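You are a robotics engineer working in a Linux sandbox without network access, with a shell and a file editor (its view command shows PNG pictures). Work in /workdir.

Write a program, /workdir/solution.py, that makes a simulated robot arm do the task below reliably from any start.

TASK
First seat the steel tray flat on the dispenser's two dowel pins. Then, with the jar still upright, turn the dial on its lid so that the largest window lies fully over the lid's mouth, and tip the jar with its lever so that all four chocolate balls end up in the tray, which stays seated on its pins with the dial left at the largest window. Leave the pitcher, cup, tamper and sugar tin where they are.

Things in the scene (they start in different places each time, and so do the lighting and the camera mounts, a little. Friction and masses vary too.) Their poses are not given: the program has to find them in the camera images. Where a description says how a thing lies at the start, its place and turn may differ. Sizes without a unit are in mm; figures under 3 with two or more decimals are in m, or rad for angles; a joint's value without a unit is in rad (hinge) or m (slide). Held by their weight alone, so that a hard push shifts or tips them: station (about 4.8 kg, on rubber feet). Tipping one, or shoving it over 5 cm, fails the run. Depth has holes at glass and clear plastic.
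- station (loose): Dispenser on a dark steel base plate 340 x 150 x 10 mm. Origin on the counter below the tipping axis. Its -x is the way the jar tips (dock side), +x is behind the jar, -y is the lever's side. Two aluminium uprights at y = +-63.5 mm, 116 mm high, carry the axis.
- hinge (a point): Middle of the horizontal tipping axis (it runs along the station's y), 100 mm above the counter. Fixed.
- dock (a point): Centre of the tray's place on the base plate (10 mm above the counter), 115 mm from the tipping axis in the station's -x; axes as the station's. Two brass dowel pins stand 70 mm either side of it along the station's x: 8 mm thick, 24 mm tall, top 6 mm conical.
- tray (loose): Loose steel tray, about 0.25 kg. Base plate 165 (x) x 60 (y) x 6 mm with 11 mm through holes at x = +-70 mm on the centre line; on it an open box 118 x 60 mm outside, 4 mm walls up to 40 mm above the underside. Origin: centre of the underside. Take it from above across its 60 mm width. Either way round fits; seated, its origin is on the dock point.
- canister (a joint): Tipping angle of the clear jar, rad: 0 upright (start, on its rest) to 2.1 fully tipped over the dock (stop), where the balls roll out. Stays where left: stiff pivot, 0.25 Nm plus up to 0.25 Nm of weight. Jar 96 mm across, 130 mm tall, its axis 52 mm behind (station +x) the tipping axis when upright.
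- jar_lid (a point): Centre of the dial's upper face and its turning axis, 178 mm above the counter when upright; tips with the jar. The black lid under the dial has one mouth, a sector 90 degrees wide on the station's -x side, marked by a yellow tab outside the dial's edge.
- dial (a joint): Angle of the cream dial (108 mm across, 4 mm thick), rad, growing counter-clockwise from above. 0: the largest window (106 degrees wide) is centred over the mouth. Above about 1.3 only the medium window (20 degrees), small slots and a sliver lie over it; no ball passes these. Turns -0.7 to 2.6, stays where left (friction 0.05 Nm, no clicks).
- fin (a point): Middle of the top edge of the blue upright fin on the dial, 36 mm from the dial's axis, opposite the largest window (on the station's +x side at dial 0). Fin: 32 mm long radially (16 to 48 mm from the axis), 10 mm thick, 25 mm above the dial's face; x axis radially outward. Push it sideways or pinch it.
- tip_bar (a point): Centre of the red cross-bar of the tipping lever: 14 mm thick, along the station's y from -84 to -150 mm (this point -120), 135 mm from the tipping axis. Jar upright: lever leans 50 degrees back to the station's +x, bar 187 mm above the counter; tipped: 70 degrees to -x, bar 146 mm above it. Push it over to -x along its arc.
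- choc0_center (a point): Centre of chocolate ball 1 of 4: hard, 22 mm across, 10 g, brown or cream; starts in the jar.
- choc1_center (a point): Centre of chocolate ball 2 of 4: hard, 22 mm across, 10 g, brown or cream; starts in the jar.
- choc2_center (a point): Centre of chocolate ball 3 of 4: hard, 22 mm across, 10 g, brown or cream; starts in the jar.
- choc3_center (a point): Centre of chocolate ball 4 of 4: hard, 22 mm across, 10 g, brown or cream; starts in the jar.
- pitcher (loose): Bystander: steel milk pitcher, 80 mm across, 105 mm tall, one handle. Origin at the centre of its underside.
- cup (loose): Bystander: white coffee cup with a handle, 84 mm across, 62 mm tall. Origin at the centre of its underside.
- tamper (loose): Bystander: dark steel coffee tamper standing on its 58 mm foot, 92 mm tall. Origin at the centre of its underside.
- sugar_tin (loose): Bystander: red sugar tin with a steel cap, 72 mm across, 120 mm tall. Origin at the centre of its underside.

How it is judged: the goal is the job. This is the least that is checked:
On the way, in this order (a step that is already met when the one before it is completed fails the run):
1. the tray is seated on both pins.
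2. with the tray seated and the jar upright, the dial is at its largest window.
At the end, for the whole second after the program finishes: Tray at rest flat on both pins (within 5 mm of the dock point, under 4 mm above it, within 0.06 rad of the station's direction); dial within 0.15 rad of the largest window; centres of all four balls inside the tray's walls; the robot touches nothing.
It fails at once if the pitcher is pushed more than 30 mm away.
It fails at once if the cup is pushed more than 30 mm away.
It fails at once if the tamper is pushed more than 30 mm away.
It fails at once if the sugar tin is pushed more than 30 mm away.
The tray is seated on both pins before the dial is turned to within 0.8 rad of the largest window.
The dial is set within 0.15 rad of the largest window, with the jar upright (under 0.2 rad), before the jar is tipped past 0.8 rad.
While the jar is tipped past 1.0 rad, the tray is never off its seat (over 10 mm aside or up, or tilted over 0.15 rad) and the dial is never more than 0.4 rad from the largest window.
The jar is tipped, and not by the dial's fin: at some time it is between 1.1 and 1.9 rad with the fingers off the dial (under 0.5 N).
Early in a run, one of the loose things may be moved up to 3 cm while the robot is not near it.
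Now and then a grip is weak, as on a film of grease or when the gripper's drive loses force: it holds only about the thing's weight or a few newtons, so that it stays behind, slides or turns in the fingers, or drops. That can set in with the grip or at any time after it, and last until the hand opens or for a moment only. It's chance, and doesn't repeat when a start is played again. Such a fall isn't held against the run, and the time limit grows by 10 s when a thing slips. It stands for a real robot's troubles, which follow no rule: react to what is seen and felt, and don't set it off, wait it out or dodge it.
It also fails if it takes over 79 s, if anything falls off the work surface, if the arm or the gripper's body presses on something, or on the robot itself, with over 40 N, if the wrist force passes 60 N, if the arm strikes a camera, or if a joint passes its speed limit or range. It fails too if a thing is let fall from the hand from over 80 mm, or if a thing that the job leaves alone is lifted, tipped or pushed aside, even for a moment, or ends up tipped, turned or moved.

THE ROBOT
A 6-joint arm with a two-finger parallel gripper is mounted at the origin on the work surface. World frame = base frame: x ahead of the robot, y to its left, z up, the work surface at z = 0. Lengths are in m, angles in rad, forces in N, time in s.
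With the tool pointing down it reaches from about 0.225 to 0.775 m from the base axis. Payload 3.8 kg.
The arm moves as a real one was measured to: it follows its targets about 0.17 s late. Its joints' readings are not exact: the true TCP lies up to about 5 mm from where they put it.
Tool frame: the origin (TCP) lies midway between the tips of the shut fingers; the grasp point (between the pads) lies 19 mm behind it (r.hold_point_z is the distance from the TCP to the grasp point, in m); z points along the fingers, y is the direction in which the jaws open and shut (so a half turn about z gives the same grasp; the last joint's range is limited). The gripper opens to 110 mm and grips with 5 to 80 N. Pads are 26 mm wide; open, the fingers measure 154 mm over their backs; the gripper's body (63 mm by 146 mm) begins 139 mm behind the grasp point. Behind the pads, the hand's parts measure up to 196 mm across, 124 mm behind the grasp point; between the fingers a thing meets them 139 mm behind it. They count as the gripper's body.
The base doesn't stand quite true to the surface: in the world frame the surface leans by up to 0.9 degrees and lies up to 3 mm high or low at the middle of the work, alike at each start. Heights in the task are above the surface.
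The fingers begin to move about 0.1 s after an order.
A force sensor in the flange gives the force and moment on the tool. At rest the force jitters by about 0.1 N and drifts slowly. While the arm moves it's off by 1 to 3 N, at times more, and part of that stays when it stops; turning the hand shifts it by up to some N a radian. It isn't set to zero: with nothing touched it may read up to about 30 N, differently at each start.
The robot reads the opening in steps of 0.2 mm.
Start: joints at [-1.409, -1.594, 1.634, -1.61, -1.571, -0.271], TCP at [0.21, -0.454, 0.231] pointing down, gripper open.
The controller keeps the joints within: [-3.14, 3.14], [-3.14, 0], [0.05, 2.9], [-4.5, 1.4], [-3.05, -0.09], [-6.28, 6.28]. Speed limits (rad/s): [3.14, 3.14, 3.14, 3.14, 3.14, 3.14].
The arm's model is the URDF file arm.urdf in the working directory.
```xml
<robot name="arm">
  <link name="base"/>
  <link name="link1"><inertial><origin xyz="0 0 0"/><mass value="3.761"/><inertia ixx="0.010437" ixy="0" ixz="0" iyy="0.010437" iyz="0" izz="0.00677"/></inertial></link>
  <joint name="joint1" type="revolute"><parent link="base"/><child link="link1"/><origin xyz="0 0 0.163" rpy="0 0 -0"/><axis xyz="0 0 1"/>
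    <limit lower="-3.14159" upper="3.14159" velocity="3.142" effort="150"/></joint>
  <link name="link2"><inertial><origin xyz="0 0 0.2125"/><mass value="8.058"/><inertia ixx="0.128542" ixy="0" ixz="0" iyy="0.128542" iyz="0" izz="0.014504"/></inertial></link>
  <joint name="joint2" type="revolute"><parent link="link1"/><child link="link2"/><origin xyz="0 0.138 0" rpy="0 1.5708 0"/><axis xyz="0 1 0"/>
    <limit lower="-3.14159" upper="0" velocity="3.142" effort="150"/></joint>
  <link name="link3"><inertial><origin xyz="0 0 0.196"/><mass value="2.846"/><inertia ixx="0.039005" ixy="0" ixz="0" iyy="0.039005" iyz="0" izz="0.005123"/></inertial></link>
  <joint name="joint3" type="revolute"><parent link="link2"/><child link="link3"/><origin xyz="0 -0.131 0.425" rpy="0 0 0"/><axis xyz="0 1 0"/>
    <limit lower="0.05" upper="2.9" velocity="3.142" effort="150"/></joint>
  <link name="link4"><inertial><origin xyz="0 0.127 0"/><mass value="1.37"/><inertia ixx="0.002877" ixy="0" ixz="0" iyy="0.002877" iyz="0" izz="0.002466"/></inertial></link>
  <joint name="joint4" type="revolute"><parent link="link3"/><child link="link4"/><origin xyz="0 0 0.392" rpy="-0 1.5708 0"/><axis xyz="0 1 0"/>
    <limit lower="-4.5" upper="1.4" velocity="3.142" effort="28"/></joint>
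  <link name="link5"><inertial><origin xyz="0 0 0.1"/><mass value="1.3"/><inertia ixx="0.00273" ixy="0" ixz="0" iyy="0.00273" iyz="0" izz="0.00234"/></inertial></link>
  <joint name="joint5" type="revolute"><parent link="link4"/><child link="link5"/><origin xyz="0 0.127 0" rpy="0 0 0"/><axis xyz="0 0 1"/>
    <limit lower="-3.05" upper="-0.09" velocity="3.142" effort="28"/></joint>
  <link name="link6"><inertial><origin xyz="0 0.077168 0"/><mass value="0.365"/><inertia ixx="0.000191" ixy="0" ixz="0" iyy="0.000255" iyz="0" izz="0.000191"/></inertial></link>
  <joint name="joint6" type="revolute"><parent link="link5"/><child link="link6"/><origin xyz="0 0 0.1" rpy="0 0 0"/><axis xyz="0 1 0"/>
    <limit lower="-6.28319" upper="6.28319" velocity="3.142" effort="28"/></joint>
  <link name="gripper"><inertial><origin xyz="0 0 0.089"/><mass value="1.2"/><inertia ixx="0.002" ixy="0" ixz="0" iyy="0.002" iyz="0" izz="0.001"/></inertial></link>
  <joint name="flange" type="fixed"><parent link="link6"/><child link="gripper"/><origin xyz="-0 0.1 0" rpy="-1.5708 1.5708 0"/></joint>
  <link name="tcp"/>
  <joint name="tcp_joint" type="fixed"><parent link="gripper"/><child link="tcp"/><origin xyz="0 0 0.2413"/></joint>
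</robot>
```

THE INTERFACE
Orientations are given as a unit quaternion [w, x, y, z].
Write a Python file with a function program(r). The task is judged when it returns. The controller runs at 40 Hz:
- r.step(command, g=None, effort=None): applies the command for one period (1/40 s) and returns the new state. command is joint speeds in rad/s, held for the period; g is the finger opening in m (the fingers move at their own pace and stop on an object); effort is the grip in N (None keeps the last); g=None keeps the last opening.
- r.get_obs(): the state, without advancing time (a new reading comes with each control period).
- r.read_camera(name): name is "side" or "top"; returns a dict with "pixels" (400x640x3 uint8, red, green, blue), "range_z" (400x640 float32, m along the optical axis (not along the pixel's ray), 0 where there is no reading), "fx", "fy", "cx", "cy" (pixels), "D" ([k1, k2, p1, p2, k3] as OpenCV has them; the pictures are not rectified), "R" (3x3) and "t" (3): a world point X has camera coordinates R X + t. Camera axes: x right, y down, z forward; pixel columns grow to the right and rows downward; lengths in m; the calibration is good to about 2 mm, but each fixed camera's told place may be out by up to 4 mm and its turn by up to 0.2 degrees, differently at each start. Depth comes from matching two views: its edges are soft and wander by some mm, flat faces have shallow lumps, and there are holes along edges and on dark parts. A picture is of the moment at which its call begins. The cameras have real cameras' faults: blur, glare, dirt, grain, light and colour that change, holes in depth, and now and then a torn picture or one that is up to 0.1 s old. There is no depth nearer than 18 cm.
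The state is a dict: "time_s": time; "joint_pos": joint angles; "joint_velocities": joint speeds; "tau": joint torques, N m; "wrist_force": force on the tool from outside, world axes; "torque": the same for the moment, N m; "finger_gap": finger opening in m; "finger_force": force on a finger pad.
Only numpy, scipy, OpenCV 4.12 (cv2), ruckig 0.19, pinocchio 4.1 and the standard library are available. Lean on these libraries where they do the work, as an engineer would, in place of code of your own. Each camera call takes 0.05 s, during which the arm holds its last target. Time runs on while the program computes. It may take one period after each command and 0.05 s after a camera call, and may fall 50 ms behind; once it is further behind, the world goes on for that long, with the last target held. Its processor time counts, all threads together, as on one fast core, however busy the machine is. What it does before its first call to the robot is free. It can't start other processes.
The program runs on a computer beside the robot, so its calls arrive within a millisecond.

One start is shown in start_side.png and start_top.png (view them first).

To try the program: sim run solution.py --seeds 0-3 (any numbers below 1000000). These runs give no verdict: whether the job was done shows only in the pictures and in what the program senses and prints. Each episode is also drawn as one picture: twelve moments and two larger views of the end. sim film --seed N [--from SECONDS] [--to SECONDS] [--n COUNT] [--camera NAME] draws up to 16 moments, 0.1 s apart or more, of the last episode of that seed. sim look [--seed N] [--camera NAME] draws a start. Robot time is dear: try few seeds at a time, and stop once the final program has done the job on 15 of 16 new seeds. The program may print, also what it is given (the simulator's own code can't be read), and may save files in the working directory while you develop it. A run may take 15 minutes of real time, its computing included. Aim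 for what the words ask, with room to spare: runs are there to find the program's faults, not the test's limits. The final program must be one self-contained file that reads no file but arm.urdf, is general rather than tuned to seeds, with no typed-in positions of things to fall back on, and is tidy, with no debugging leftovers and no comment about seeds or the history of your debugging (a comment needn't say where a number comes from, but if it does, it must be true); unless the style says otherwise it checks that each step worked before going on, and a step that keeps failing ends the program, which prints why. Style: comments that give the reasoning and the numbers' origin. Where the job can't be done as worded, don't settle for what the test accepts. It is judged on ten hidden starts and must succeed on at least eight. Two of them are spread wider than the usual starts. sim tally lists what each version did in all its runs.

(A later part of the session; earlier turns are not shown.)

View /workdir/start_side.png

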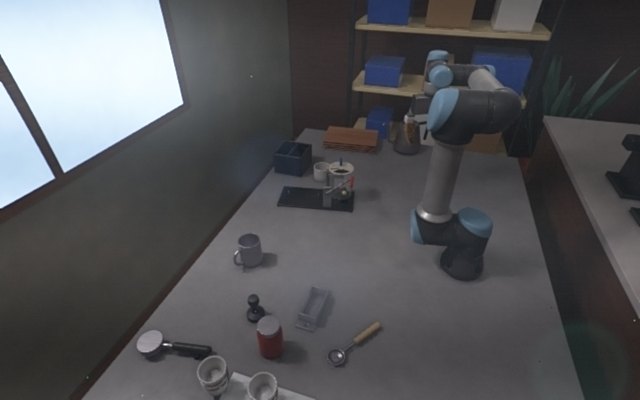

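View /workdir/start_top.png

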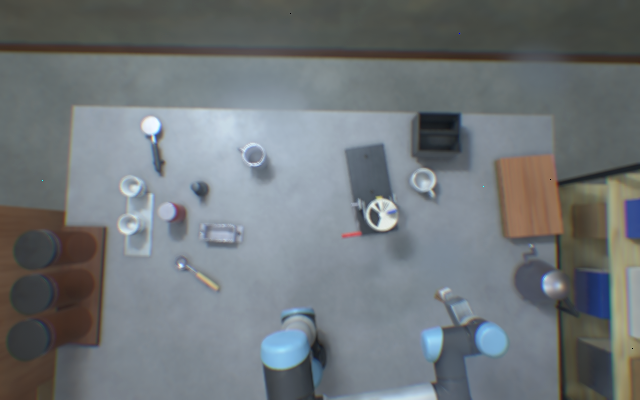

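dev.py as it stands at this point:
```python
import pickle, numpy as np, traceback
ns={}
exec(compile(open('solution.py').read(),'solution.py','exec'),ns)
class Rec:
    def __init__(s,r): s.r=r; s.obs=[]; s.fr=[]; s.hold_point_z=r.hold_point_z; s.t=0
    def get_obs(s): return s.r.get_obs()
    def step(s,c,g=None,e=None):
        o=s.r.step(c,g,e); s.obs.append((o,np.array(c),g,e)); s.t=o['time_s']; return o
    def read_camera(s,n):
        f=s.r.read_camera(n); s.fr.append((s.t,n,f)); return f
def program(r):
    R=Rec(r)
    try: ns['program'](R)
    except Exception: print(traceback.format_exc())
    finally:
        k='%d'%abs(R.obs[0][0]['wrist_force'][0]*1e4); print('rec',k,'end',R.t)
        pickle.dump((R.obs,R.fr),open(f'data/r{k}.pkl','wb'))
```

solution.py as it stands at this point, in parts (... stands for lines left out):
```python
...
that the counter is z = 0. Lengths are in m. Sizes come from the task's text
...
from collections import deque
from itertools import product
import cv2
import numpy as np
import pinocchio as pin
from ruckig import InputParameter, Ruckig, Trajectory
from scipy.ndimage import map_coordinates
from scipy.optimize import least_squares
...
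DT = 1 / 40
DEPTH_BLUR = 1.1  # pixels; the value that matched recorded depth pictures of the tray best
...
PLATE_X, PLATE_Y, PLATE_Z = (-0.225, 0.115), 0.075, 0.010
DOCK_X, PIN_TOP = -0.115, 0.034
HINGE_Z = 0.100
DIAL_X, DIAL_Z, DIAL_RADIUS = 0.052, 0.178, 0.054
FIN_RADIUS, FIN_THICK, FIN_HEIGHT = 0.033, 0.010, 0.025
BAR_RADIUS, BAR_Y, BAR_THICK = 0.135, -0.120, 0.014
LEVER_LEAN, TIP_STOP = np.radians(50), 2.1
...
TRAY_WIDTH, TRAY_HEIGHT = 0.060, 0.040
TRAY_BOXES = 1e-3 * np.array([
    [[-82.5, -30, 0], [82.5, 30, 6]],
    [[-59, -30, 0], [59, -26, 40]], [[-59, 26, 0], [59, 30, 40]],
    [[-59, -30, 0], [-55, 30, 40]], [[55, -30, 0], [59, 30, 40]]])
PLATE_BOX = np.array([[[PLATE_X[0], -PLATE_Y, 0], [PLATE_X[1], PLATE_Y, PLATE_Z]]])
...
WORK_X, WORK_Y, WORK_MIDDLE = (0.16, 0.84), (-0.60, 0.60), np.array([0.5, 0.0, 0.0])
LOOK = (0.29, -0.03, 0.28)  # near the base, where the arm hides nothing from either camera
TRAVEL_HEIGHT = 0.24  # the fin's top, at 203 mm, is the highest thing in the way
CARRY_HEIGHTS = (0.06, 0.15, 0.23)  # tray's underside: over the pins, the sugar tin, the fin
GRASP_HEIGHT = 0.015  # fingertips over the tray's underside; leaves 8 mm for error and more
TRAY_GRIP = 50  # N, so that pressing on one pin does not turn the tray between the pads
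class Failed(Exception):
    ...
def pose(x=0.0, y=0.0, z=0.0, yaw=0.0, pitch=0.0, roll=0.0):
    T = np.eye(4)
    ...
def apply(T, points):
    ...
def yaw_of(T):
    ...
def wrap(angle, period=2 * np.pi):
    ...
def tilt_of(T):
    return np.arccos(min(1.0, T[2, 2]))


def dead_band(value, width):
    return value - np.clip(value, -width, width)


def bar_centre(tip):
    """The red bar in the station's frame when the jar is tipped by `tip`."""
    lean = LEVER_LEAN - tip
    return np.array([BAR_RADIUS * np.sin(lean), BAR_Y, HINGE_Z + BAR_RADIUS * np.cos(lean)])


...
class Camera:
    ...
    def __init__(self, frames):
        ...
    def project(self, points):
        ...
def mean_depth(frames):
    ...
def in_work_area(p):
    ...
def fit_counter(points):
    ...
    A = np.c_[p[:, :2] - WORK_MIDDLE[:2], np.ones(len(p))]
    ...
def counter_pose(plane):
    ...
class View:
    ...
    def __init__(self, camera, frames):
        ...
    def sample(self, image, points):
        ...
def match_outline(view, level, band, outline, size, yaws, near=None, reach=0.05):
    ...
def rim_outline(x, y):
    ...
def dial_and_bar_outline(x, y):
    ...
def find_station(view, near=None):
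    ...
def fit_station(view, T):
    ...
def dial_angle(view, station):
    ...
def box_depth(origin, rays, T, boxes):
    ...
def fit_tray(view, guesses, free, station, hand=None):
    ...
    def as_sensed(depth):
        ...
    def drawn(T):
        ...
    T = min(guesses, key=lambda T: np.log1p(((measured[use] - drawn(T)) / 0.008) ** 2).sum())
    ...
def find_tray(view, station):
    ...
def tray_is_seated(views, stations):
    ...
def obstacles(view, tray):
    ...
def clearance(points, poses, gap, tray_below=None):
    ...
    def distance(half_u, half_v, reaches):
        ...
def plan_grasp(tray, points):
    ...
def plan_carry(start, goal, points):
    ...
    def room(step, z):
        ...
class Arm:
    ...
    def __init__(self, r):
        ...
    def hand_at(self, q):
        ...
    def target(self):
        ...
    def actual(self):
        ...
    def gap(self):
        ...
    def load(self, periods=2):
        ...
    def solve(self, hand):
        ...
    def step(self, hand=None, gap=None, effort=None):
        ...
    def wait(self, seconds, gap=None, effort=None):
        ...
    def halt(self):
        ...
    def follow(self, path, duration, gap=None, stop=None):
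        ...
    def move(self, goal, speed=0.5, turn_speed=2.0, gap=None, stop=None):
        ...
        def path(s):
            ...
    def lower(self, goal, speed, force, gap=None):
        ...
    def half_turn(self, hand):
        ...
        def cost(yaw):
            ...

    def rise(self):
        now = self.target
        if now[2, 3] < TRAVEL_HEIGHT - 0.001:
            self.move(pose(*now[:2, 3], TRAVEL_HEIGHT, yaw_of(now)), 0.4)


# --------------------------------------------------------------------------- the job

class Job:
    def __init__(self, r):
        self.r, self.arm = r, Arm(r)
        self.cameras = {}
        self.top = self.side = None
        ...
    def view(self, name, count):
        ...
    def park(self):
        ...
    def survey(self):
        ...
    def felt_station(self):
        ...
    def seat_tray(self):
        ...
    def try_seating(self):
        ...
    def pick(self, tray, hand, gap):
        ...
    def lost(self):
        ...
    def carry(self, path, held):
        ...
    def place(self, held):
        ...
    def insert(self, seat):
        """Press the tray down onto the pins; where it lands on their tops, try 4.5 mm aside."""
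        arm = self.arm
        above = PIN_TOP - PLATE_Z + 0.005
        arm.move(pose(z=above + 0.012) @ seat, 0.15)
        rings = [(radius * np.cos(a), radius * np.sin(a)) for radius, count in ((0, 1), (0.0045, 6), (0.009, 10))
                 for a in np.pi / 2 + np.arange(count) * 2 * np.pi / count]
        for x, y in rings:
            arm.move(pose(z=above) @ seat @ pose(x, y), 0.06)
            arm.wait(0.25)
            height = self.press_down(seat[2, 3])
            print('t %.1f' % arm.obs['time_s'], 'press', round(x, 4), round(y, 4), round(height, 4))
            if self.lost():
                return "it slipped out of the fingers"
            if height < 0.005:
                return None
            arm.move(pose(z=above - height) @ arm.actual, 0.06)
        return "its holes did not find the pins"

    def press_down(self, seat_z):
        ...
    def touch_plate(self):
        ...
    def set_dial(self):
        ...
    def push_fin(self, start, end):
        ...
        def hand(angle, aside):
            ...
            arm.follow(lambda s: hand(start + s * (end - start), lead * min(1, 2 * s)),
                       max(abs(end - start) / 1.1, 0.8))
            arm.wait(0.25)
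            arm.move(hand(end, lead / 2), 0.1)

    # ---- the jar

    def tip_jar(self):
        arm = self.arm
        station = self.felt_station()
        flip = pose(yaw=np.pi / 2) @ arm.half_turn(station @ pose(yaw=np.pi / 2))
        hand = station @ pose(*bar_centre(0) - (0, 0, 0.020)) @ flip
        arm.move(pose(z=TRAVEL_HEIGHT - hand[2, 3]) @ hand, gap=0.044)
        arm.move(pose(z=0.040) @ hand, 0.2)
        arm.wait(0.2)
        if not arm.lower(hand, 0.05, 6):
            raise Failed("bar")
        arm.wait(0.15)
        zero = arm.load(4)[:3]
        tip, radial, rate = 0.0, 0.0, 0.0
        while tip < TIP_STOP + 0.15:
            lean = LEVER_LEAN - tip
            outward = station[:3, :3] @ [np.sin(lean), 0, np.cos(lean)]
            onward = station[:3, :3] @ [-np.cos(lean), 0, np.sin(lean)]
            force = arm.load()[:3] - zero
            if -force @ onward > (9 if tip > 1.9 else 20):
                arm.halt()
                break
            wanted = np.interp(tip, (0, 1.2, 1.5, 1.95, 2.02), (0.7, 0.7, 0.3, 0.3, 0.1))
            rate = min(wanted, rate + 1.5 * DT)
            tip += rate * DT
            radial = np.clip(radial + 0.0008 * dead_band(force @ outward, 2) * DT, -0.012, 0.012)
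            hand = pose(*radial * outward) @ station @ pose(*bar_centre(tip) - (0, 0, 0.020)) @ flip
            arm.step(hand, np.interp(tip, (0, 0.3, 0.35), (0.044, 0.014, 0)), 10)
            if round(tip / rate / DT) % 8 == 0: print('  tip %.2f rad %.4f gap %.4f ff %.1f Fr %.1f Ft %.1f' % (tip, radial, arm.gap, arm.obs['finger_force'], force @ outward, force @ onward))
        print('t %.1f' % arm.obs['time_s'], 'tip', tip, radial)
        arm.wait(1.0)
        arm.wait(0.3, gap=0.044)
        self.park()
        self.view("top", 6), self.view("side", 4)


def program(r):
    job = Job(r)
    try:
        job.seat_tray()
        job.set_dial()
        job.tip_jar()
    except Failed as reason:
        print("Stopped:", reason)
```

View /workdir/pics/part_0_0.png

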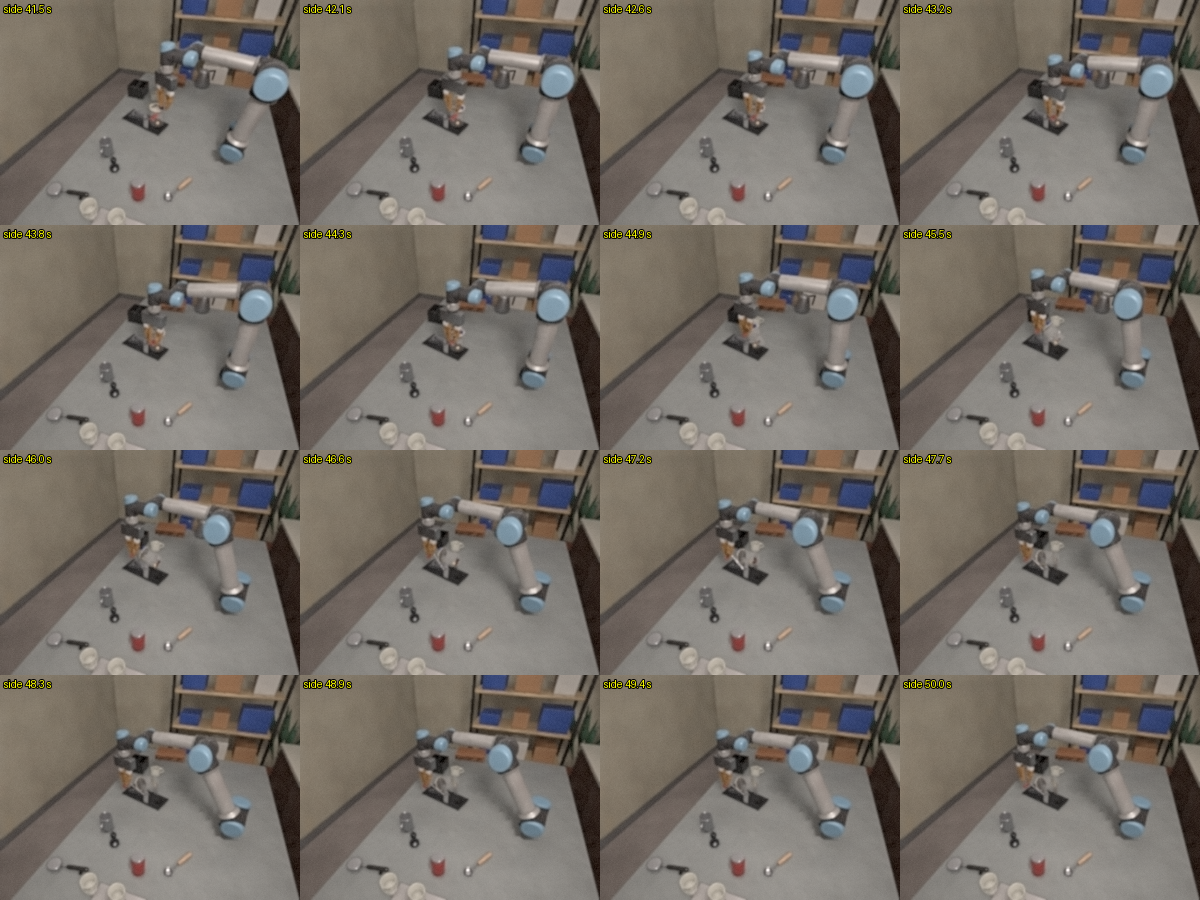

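```bash
cd /workdir; rm data/r45998.pkl; python3 - <<'E'
s=open('solution.py').read()
def rep(a,b):
    global s
    assert a in s,a
    s=s.replace(a,b)
a=s.index("    def tip_jar(self):"); b=s.index("def program(r)")
s=s[:a]+'''    def pour(self):
        lever = Lever(self.arm, self.felt_station())
        lever.grasp()
        lever.swing(TIP_STOP)
        self.arm.wait(1.2)
        lever.swing(0.0)
        lever.release()
        self.survey()


'''+s[b:]
rep("job.tip_jar()","job.pour()")
rep("if height < 0.005:","if height < 0.008:")
rep("# --------------------------------------------------------------------------- the job",'''class Lever:
    """Works the tipping lever with the hand upright and the bar pinched lightly between the pads.

    A pad that only pushed would jam by friction near both ends, where the bar moves steeply.
    """

    def __init__(self, arm, station):
        self.arm, self.station = arm, station
        across = pose(yaw=np.pi / 2)
        self.turn = across @ arm.half_turn(station @ across)
        self.tip = self.radial = 0.0
        self.zero = None

    def hand(self):
        bar = bar_centre(self.tip, self.radial)
        return self.station @ pose(*bar - (0, 0, 0.020)) @ self.turn  # the bar at the pads' middle

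    def force(self):
        """The force on the hand, in the station's axes."""
        return (self.arm.load()[:3] - self.zero) @ self.station[:3, :3]

    def grasp(self):
        arm, hand = self.arm, self.hand()
        arm.move(pose(z=TRAVEL_HEIGHT - hand[2, 3]) @ hand, gap=0.044)
        arm.move(pose(z=0.040) @ hand, 0.2)
        arm.wait(0.2)
        if not arm.lower(hand, 0.06, 6):
            return False
        arm.wait(0.2)
        self.zero = arm.load(4)[:3]
        # Close softly and give way to the pad that arrives first: that centres the hand.
        for i in range(round(2.5 / DT)):
            push = dead_band(self.force()[0], 1.0)
            self.station = self.station @ pose(np.clip(0.001 * push, -0.008, 0.008) * DT)
            arm.step(self.hand(), 0.0, 5)
            if i % 4 == 0: print('  close', np.round(self.force(), 1), arm.gap)
            if i * DT > 0.5 and arm.gap < BAR_THICK + 0.001 and abs(push) < 1.5:
                break
        arm.wait(0.1, effort=10)
        return self.holding()

    def holding(self):
        return abs(self.arm.gap - BAR_THICK) < 0.007

    def swing(self, end):
        """Carry the bar along its arc until the stop near `end` is felt."""
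        way, rate = np.sign(end - self.tip), 0.0
        i = 0
        while way * (end - self.tip) > -0.15 and self.holding():
            lean, left = LEVER_LEAN - self.tip, way * (end - self.tip)
            fx, _, fz = self.force()
            outward = fx * np.sin(lean) + fz * np.cos(lean)
            against = way * (fx * np.cos(lean) - fz * np.sin(lean))
            # The pivot takes under 4 N at the bar; well over that is a stop or a blockage.
            if against > (8 if left < 0.2 else 20):
                self.arm.halt()
                break
            # Slow from the level on, so that the balls leave gently, and slower still at the stop.
            pouring = np.interp(self.tip, (1.2, 1.5), (0.9, 0.3)) if way > 0 else 0.9
            rate = min(rate + 1.5 * DT, pouring, np.interp(left, (0.08, 0.4), (0.09, 0.9)))
            self.tip += way * rate * DT
            self.radial = np.clip(self.radial + 0.0008 * dead_band(outward, 2) * DT, -0.012, 0.012)
            self.arm.step(self.hand())
            i += 1
            if i % 10 == 0: print('  tip %.2f rad %.4f gap %.4f Fr %.1f Ft %.1f' % (self.tip, self.radial, self.arm.gap, outward, against))
        print('t %.1f' % self.arm.obs['time_s'], 'tip', self.tip, self.radial)
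        self.tip -= way * 0.015  # about where halting left the hand

    def release(self):
        self.arm.wait(0.3, gap=0.044)


# --------------------------------------------------------------------------- the job''')
rep('''def bar_centre(tip):''','''def bar_centre(tip, radial=0.0):''')
rep('''    lean = LEVER_LEAN - tip
    return np.array([BAR_RADIUS * np.sin(lean), BAR_Y, HINGE_Z + BAR_RADIUS * np.cos(lean)])''','''    lean, radius = LEVER_LEAN - tip, BAR_RADIUS + radial
    return np.array([radius * np.sin(lean), BAR_Y, HINGE_Z + radius * np.cos(lean)])''')
open('solution.py','w').write(s)
s=open('dev.py').read()
rep("        pickle.dump((R.obs,R.fr),open(f'data/r{k}.pkl','wb'))","""        import os; os.makedirs(f'data/r{k}',exist_ok=True)
        pickle.dump(R.obs,open(f'data/r{k}/obs.pkl','wb'))
        G={}
        for t,n,f in R.fr: G.setdefault((t,n),[]).append(f)
        for (t,n),f in G.items(): pickle.dump(f,open(f'data/r{k}/{t:05.1f}_{n}.pkl','wb'))""")
open('dev.py','w').write(s)
E
df -h . | tail -1; sim run dev.py --seeds 1,7
```

```text
/dev/vda        252G  2.7G   79G   4% /
seed 1: ran (50.1 s, 0.75 s of it while the program computed)
  peaks (forces smoothed over 0.04 s; joint_speed as a share of its limit): {'wrist_N': 14.74, 'joint_speed': 0.69}
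  printed:
    t 1.6 station [ 0.5911 -0.161 ] -2.8946 side-top [ 0.0024 -0.011 ] dial 2.16
    tray fits [np.float32(0.81)] [ 0.5339  0.2876 -0.001 ] [ 0.031 -0.     1.39 ]
    grasp room 0.015 0.09 [0.    0.    0.015]
    t 4.3 hover 0.9 0.47 [-0.0075 -0.0126] 0.107
    t 6.7 station [ 0.5909 -0.1613] -2.8932 side-top [ 0.0026 -0.0108] dial 2.17
    seat errors [[-0.016, 0.0078, -0.0339, 0.1968, 0.0239], [-0.0005, 0.036, -0.0375, 0.5984, -0.0463]]
    Seating the tray: it was moved
    tray fits [np.float32(0.81)] [ 0.5575  0.2782 -0.0006] [-0.009  0.014  1.393]
    grasp room 0.015 0.09 [-0.     0.     0.015]
    t 9.2 hover 0.91 0.9 [-0.0004  0.    ] -0.002
    t 12.3 grip 0.057800000000000004 49.99064205192781
    t 15.7 in hand 0.94 [-0.0108  0.0084 -0.0008] 0.031 station moved [ 0.0009 -0.0011] 0.0005
    t 21.3 press 0.0 0.0 0.0018
    t 21.3 seated [ 0.0005 -0.0011  0.0018] felt_y 0.0076
    t 22.7 plate 0.0082
    t 25.0 station [ 0.5907 -0.1606] -2.8951 side-top [ 0.0028 -0.0117] dial 2.16
    seat errors [[-0.0022, 0.0027, 0.0001, 0.0029, 0.7941], [-0.0008, 0.0014, -0.001, 0.0224, 0.8525]]
    t 32.6 station [ 0.5909 -0.1603] -2.8969 side-top [ 0.0026 -0.0121] dial 0.02
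      close [ 0.1  0.1 -0. ] 0.044000000000000004
      close [0.1 0.1 0. ] 0.041
      close [-5.2  0.6 -1.2] 0.014
      close [-9.7  0.9 -3.8] 0.013000000000000001
      close [-8.1  1.  -2.7] 0.0126
      close [-3.9  0.5 -0.8] 0.0122
      tip 0.05 rad 0.0001 gap 0.0116 Fr 1.3 Ft 4.6
      tip 0.20 rad 0.0003 gap 0.0118 Fr 5.2 Ft 5.6
      tip 0.42 rad 0.0018 gap 0.0118 Fr 10.8 Ft 7.2
      tip 0.64 rad 0.0034 gap 0.0118 Fr 8.3 Ft 6.8
      tip 0.87 rad 0.0040 gap 0.0116 Fr 3.4 Ft 4.6
      tip 1.09 rad 0.0042 gap 0.0116 Fr 2.6 Ft 4.6
      tip 1.30 rad 0.0042 gap 0.0116 Fr 1.0 Ft 4.0
      tip 1.44 rad 0.0042 gap 0.0116 Fr 0.5 Ft 2.9
      tip 1.53 rad 0.0042 gap 0.0116 Fr 0.0 Ft 2.9
      tip 1.60 rad 0.0042 gap 0.0116 Fr -0.0 Ft 2.8
      tip 1.68 rad 0.0042 gap 0.0116 Fr -0.6 Ft 2.6
      tip 1.75 rad 0.0042 gap 0.0116 Fr -0.6 Ft 2.4
      tip 1.83 rad 0.0042 gap 0.0116 Fr -0.7 Ft 2.9
      tip 1.90 rad 0.0042 gap 0.0116 Fr -1.5 Ft 1.3
      tip 1.97 rad 0.0041 gap 0.0116 Fr -3.4 Ft 1.2
      tip 2.01 rad 0.0039 gap 0.0116 Fr -3.3 Ft 1.8
      tip 2.04 rad 0.0036 gap 0.0116 Fr -3.3 Ft 1.8
      tip 2.06 rad 0.0034 gap 0.0116 Fr -3.3 Ft 2.7
    t 41.6 tip 2.0628725234464804 0.0033185828455796814
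      tip 2.00 rad 0.0033 gap 0.0116 Fr -1.6 Ft 2.9
      tip 1.85 rad 0.0033 gap 0.0116 Fr 1.5 Ft 4.9
      tip 1.63 rad 0.0040 gap 0.0118 Fr 9.3 Ft 6.5
      tip 1.41 rad 0.0058 gap 0.0120 Fr 12.5 Ft 6.8
      tip 1.18 rad 0.0077 gap 0.0118 Fr 7.7 Ft 5.5
      tip 0.96 rad 0.0082 gap 0.0116 Fr 2.6 Ft 3.9
      tip 0.73 rad 0.0082 gap 0.0116 Fr 0.7 Ft 3.4
      tip 0.51 rad 0.0082 gap 0.0116 Fr 0.1 Ft 2.5
      tip 0.30 rad 0.0082 gap 0.0116 Fr -1.0 Ft 1.4
      tip 0.18 rad 0.0082 gap 0.0116 Fr -0.7 Ft 1.3
      tip 0.11 rad 0.0080 gap 0.0116 Fr -3.9 Ft 0.6
      tip 0.08 rad 0.0077 gap 0.0116 Fr -2.9 Ft 0.6
      tip 0.06 rad 0.0077 gap 0.0116 Fr -1.6 Ft 0.7
      tip 0.03 rad 0.0077 gap 0.0116 Fr -0.7 Ft 5.0
    t 46.3 tip 0.03267503815381703 0.007700844010551856
    t 48.3 station [ 0.5909 -0.1602] -2.8974 side-top [ 0.0027 -0.0122] dial 0.03
    rec 13140 end 48.2833
seed 7: ran (51.23 s, 0.98 s of it while the program computed)
  peaks (forces smoothed over 0.04 s; joint_speed as a share of its limit): {'wrist_N': 13.0, 'joint_speed': 0.82}
  printed:
    t 1.6 station [ 0.6084 -0.0322] 2.991 side-top [0.0026 0.0041] dial 1.63
    tray fits [np.float32(0.8)] [0.5396 0.3728 0.0007] [0.003 0.009 1.602]
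    grasp room 0.011 0.082 [0.036 0.    0.015]
    t 4.5 hover 0.5 0.34 [-0.0051  0.0144] -0.012
    t 7.1 station [ 0.6084 -0.0322] 2.9911 side-top [0.0026 0.0041] dial 1.63
    seat errors [[-0.0176, -0.0013, -0.0348, 0.2173, -0.1774], [-0.0307, 0.035, -0.0358, 0.0391, -0.385]]
    Seating the tray: it was moved
    tray fits [np.float32(0.8)] [0.5265 0.3641 0.0018] [ 0.008 -0.004  1.573]
    grasp room 0.015 0.09 [-0.036  0.     0.015]
    t 9.8 hover 0.46 0.49 [-0.0001 -0.0001] 0.013
    t 12.9 grip 0.057800000000000004 49.9848414497319
    t 17.8 in hand 0.95 [ 0.007   0.0026 -0.0008] -0.021 station moved [-0.     -0.0003] -0.002
    t 22.0 press 0.0 0.0 0.0008
    t 22.0 seated [0.0001 0.     0.0008] felt_y -0.0023
    t 23.9 plate 0.0016
    t 26.2 station [ 0.6083 -0.0322] 2.9909 side-top [0.0028 0.0042] dial 1.64
    seat errors [[-0.0019, 0.0034, -0.0015, 0.0166, 0.7625], [-0.0007, 0.0018, -0.001, 0.0065, 0.6561]]
    t 33.5 station [ 0.6083 -0.0322] 2.991 side-top [0.0027 0.0042] dial 0.03
      close [0.  0.3 0. ] 0.044000000000000004
      close [-0.2  0.   0.1] 0.041
      close [-6.8 -0.  -0.9] 0.0128
      close [-6.9  0.  -2.5] 0.012400000000000001
      close [-4.5  0.1 -1.2] 0.0122
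      close [-1.8  0.3 -0.4] 0.0122
      tip 0.05 rad 0.0000 gap 0.0116 Fr 0.3 Ft 4.6
      tip 0.20 rad 0.0002 gap 0.0118 Fr 5.8 Ft 5.8
      tip 0.42 rad 0.0016 gap 0.0118 Fr 10.1 Ft 6.8
      tip 0.64 rad 0.0030 gap 0.0118 Fr 6.9 Ft 5.3
      tip 0.87 rad 0.0036 gap 0.0116 Fr 3.2 Ft 5.4
      tip 1.09 rad 0.0037 gap 0.0116 Fr 2.5 Ft 4.4
      tip 1.30 rad 0.0038 gap 0.0116 Fr 1.1 Ft 4.0
      tip 1.44 rad 0.0038 gap 0.0116 Fr 0.4 Ft 3.6
      tip 1.53 rad 0.0038 gap 0.0116 Fr -0.3 Ft 2.8
      tip 1.60 rad 0.0038 gap 0.0116 Fr -0.0 Ft 2.1
      tip 1.68 rad 0.0038 gap 0.0116 Fr -0.1 Ft 2.2
      tip 1.75 rad 0.0038 gap 0.0116 Fr -0.4 Ft 2.4
      tip 1.83 rad 0.0038 gap 0.0116 Fr -0.4 Ft 1.6
      tip 1.90 rad 0.0038 gap 0.0116 Fr -1.1 Ft 1.4
      tip 1.97 rad 0.0037 gap 0.0116 Fr -2.8 Ft 1.7
      tip 2.01 rad 0.0034 gap 0.0116 Fr -3.7 Ft 1.7
      tip 2.04 rad 0.0032 gap 0.0116 Fr -3.1 Ft 0.8
      tip 2.06 rad 0.0030 gap 0.0116 Fr -2.2 Ft 1.1
    t 42.4 tip 2.0718725234464808 0.002945638756267305
      tip 2.01 rad 0.0029 gap 0.0116 Fr -1.0 Ft 3.5
      tip 1.86 rad 0.0029 gap 0.0116 Fr 1.6 Ft 5.1
      tip 1.64 rad 0.0035 gap 0.0118 Fr 8.1 Ft 6.6
      tip 1.42 rad 0.0051 gap 0.0118 Fr 10.9 Ft 6.6
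      tip 1.19 rad 0.0065 gap 0.0118 Fr 5.3 Ft 5.4
      tip 0.97 rad 0.0068 gap 0.0116 Fr 2.1 Ft 3.9
      tip 0.74 rad 0.0068 gap 0.0116 Fr 1.1 Ft 3.8
      tip 0.52 rad 0.0068 gap 0.0116 Fr -0.7 Ft 2.7
      tip 0.30 rad 0.0068 gap 0.0116 Fr -0.5 Ft 1.7
      tip 0.18 rad 0.0068 gap 0.0116 Fr -0.3 Ft 1.3
      tip 0.11 rad 0.0068 gap 0.0116 Fr -2.6 Ft 1.2
      tip 0.08 rad 0.0066 gap 0.0116 Fr -3.2 Ft 1.5
      tip 0.06 rad 0.0065 gap 0.0116 Fr -1.9 Ft 1.5
      tip 0.04 rad 0.0065 gap 0.0116 Fr -1.8 Ft 0.6
    t 47.2 tip 0.024555241063751992 0.006471972464185682
    t 49.4 station [ 0.6084 -0.0322] 2.9909 side-top [0.0028 0.0042] dial 0.03
    rec 24526 end 49.35
seed 1 drawn, picture: /workdir/pics/film_13_1.png
seed 7 drawn, picture: /workdir/pics/film_13_7.png
2 run
```

```bash
cd /workdir; cat > rec.py <<'E'
import glob,pickle,numpy as np,cv2
from solution import *
def views(k,n):
    fs=sorted(glob.glob(f'data/r{k}/*_{n}.pkl')); F=[pickle.load(open(f,'rb')) for f in fs]
    c=Camera(F[0]); return [(f[-14:],View(c,x)) for f,x in zip(fs,F)]
def obs(k): return pickle.load(open(f'data/r{k}/obs.pkl','rb'))
E
cat > v8.py <<'E'
from rec import *
import sys
rows=[]
for k in sys.argv[1:]:
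  T=views(k,'top'); Sd=views(k,'side'); v=T[-1][1]; S=find_station(v); Ss=fit_station(Sd[-1][1],S)
  gx,gy=np.meshgrid(np.arange(-.21,-.02,.0006),np.arange(.06,-.06,-.0006))
  def col(v,S,z): 
      a=np.dstack([v.sample(v.colour[...,k],apply(S,np.dstack([gx,gy,gx*0+z]))) for k in(2,1,0)]); return np.clip(a*230/np.percentile(a,99.5),0,255).astype(np.uint8)
  def hh(v,S,z): return cv2.applyColorMap(np.clip(np.nan_to_num(v.sample(v.height,apply(S,np.dstack([gx,gy,gx*0+z]))))/.05*255,0,255).astype(np.uint8),cv2.COLORMAP_TURBO)
  rows.append(np.hstack([col(T[-2][1],S,.03),col(v,S,.03),hh(T[-2][1],S,.03),hh(v,S,.03),col(Sd[-1][1],Ss,.035),hh(Sd[-1][1],Ss,.035)]))
cv2.imwrite('pics/b.png',np.vstack(rows))
E
python3 v8.py 13140 24526; cat > v9.py <<'E'
from rec import *
import sys
k,a,b=sys.argv[1],float(sys.argv[2]),float(sys.argv[3]); st=int(sys.argv[4])
class R:
    def get_obs(s): return O[0][0]
O=obs(k); A=Arm(R()); f0=None
for o,c,g,e in O[::st]:
    if a<o['time_s']<b:
        f=np.r_[o['wrist_force'],o['torque']]
        if f0 is None: f0=f
        H=A.hand_at(o['joint_pos']); print('%.2f'%o['time_s'],np.round(H[:3,3]*1e3,1),'%.3f'%yaw_of(H),np.round((f-f0)[:3],1),np.round((f-f0)[3:],2),'%.1f %.1f'%(o['finger_gap']*1e3,o['finger_force']))
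E
python3 v9.py 13140 16.5 23.2 4
```

View /workdir/pics/b.png

View /workdir/pics/film_13_7.png

```text
16.56 [ 716.7 -140.    61.6] -2.893 [0. 0. 0.] [0. 0. 0.] 57.8 50.0
16.66 [ 716.5 -140.2   60.3] -2.893 [-0.1  0.3  1. ] [0.01 0.   0.01] 57.8 50.0
16.76 [ 716.4 -140.3   57.5] -2.893 [-0.  -0.3  0.8] [ 0.02 -0.    0.01] 57.8 50.0
16.86 [ 716.3 -140.3   54. ] -2.893 [0.1 0.3 0.2] [ 0.03  0.   -0.  ] 57.8 50.0
16.96 [ 716.2 -140.2   51.2] -2.893 [-0.  -0.4  0.5] [ 0.03  0.   -0.  ] 57.8 50.0
17.06 [ 716.2 -140.2   50. ] -2.893 [-0.3 -0.7  1. ] [0.02 0.01 0.01] 57.8 50.0
17.16 [ 716.3 -140.2   49.6] -2.893 [-0.1 -0.2  1.1] [0.   0.02 0.01] 57.8 50.0
17.26 [ 716.3 -140.2   49.5] -2.893 [-0.4 -0.3  0.8] [0.02 0.01 0.01] 57.8 50.0
17.36 [ 716.3 -140.2   49.2] -2.893 [ 0.2 -0.3  0.9] [ 0.01 -0.02  0.02] 57.8 50.0
17.46 [ 716.3 -140.2   48.4] -2.893 [ 0.1 -0.2  1.1] [ 0.01 -0.01  0.01] 57.8 50.0
17.56 [ 716.3 -140.2   47.5] -2.893 [-0.3 -0.2  0.7] [ 0.   -0.01  0.01] 57.8 50.0
17.66 [ 716.3 -140.2   46.5] -2.893 [-0.4 -0.2  0.4] [ 0.02 -0.01  0.  ] 57.8 50.0
17.76 [ 716.3 -140.2   45.6] -2.893 [-0.   0.3  0.6] [ 0.02 -0.01 -0.  ] 57.8 50.0
17.86 [ 716.2 -140.2   44.6] -2.893 [0.3 0.5 1.1] [ 0.03 -0.01 -0.01] 57.8 50.0
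17.96 [ 716.2 -140.2   43.6] -2.893 [-0.5  0.7  1. ] [ 0.18  0.16 -0.05] 57.8 50.0
18.06 [ 716.2 -140.1   42.6] -2.893 [-0.6  1.3  3. ] [ 0.43  0.42 -0.1 ] 57.8 50.0
18.16 [ 716.2 -139.9   41.7] -2.893 [-1.2  1.3  4.3] [ 0.7   0.66 -0.15] 57.8 50.0
18.26 [ 716.2 -139.8   41.1] -2.893 [-1.2  1.7  4.3] [ 0.84  0.79 -0.14] 57.8 50.0
18.36 [ 716.1 -139.7   41.1] -2.894 [-1.5  1.7  3.8] [ 0.78  0.74 -0.11] 57.8 50.0
18.46 [ 716.1 -139.7   41.1] -2.894 [-1.7  1.   4.4] [ 0.73  0.73 -0.09] 57.8 50.0
18.56 [ 716.1 -139.7   41. ] -2.894 [-1.8  0.9  3.8] [ 0.7   0.72 -0.09] 57.8 50.0
18.66 [ 716.1 -139.6   40.8] -2.895 [-1.4  1.2  4.2] [ 0.7   0.73 -0.1 ] 57.8 50.0
18.76 [ 716.1 -139.6   40.7] -2.895 [-1.4  0.8  4.1] [ 0.7   0.73 -0.09] 57.8 50.0
18.86 [ 716.  -139.6   40.5] -2.895 [-1.5  0.9  4.2] [ 0.71  0.74 -0.1 ] 57.8 50.0
18.96 [ 716.  -139.5   40.4] -2.895 [-1.   0.8  4.1] [ 0.72  0.74 -0.1 ] 57.8 50.0
19.06 [ 716.  -139.5   40.2] -2.896 [-1.4  1.1  4.1] [ 0.71  0.72 -0.1 ] 57.8 50.0
19.16 [ 716.  -139.4   40.1] -2.896 [-1.5  1.   4.2] [ 0.73  0.74 -0.12] 57.8 50.0
19.26 [ 716.  -139.4   40. ] -2.896 [-1.4  0.6  4.3] [ 0.73  0.77 -0.1 ] 57.8 50.0
19.36 [ 716.  -139.4   39.8] -2.896 [-1.4  1.3  4.2] [ 0.74  0.78 -0.14] 57.8 50.0
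19.46 [ 715.9 -139.4   39.7] -2.897 [-1.   1.   4.4] [ 0.75  0.78 -0.13] 57.8 50.0
19.56 [ 715.9 -139.3   39.5] -2.897 [-1.3  0.9  4.3] [ 0.73  0.8  -0.12] 57.8 50.0
19.66 [ 715.8 -139.2   39.1] -2.897 [-1.5  1.4  0.5] [ 0.85  0.38 -0.2 ] 57.8 50.0
19.76 [ 715.8 -139.2   38.7] -2.898 [-1.4  1.6  1.3] [ 0.85  0.49 -0.22] 57.8 50.0
19.86 [ 715.8 -139.1   38.1] -2.898 [-1.5  1.3  2.4] [ 0.82  0.68 -0.2 ] 57.8 50.0
19.96 [ 715.8 -139.1   37.3] -2.899 [-1.9  1.5  2.6] [ 0.77  0.7  -0.18] 57.8 50.0
20.06 [ 715.7 -139.1   36.3] -2.899 [-2.3  1.5  2.4] [ 0.69  0.67 -0.18] 57.8 50.0
20.16 [ 715.7 -139.1   35.1] -2.900 [-1.7  1.7  2.2] [ 0.61  0.62 -0.15] 57.8 50.0
20.26 [ 715.7 -139.1   33.4] -2.901 [-1.5  1.   1.6] [ 0.48  0.5  -0.12] 57.8 50.0
20.36 [ 715.6 -139.1   31.3] -2.901 [-1.7  1.1  1.1] [ 0.38  0.41 -0.08] 57.8 50.0
20.46 [ 715.6 -139.    29.1] -2.901 [-0.4  0.4  1. ] [ 0.34  0.3  -0.03] 57.8 50.0
20.56 [ 715.6 -139.    26.9] -2.901 [-0.7 -0.2  1.3] [ 0.27  0.27 -0.01] 57.8 50.0
20.66 [ 715.6 -139.    24.8] -2.902 [-0.5 -0.9  1.4] [0.21 0.18 0.01] 57.8 50.0
20.76 [ 715.5 -139.    23.1] -2.902 [-2.1 -0.3  3.3] [0.23 0.47 0.01] 57.8 50.0
20.86 [ 715.5 -139.    22.5] -2.902 [-6.2  0.8  9.8] [0.62 1.83 0.06] 57.8 50.0
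20.96 [ 715.5 -139.1   22.5] -2.902 [-3.7  0.5  6. ] [0.4  0.99 0.06] 57.8 50.0
21.06 [ 715.4 -139.1   22.6] -2.902 [-1.5 -0.2  4.7] [0.21 0.27 0.06] 57.8 50.0
21.16 [ 715.4 -139.1   22.5] -2.902 [-0.4 -0.6  4.3] [ 0.16 -0.04  0.04] 57.8 50.0
21.26 [ 715.4 -139.1   22.5] -2.902 [-0.3 -0.4  5.2] [ 0.21 -0.01  0.02] 57.8 50.0
21.36 [ 715.4 -139.1   22.5] -2.902 [-0.7 -0.1  5.9] [0.27 0.12 0.02] 57.8 50.0
21.46 [ 715.2 -139.1   22.2] -2.902 [-0.3 -0.5  3.1] [0.01 0.03 0.01] 81.0 0.0
21.56 [ 715.2 -139.1   22.1] -2.902 [ 0.  -0.7  3.1] [0.02 0.02 0.01] 89.0 0.0
21.66 [ 715.2 -139.1   22.1] -2.902 [-0.1 -0.6  3. ] [0.01 0.01 0.02] 89.8 0.0
21.76 [ 715.2 -139.1   21.9] -2.902 [-0.  -0.4  3.5] [0.03 0.01 0.01] 90.0 0.0
21.86 [ 715.2 -139.1   20.8] -2.902 [-0.2 -0.   3.6] [0.02 0.03 0.01] 90.0 0.0
21.96 [ 715.2 -139.1   19.4] -2.902 [-0.5 -0.6  2.4] [ 0.02  0.01 -0.  ] 90.0 0.0
22.06 [ 715.2 -139.1   18.5] -2.902 [-0.3 -0.5  2.2] [0.01 0.01 0.02] 90.0 0.0
22.16 [ 715.2 -139.1   18.2] -2.902 [ 0.  -0.4  2.6] [0.02 0.   0.02] 90.0 0.0
22.26 [ 715.2 -139.1   17.8] -2.902 [ 0.3 -0.2  2.7] [0.03 0.03 0.02] 90.0 0.0
22.36 [ 715.2 -139.1   17.1] -2.902 [ 0.1 -0.5  3. ] [0.03 0.01 0.01] 90.0 0.0
22.46 [ 715.2 -139.1   16. ] -2.902 [ 0.1 -0.8  2.8] [0.01 0.01 0.02] 90.0 0.0
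22.56 [ 715.2 -139.1   14.9] -2.902 [ 0.2 -0.7  3.3] [0.03 0.02 0.01] 90.0 0.0
22.66 [ 715.2 -139.1   13.8] -2.902 [-0.7  0.2  6.4] [ 0.04  0.22 -0.02] 90.0 1.7
22.76 [ 715.3 -139.1   13.6] -2.902 [-1.9  0.4  8.8] [ 0.19  0.68 -0.01] 90.0 2.9
22.86 [ 715.1 -139.1   14.7] -2.902 [0.4 0.3 2.2] [0.03 0.02 0.  ] 90.0 0.0
22.96 [ 714.9 -139.    22. ] -2.902 [-0.1  0.1  0.5] [0.02 0.01 0.  ] 90.0 0.0
23.06 [ 715.2 -139.3   41.7] -2.902 [-0.2  0.  -0.4] [0.02 0.   0.01] 90.0 0.0
23.16 [ 716.1 -139.8   73.2] -2.902 [ 0.3 -1.1  0.7] [ 0.01 -0.01  0.01] 90.0 0.0
```

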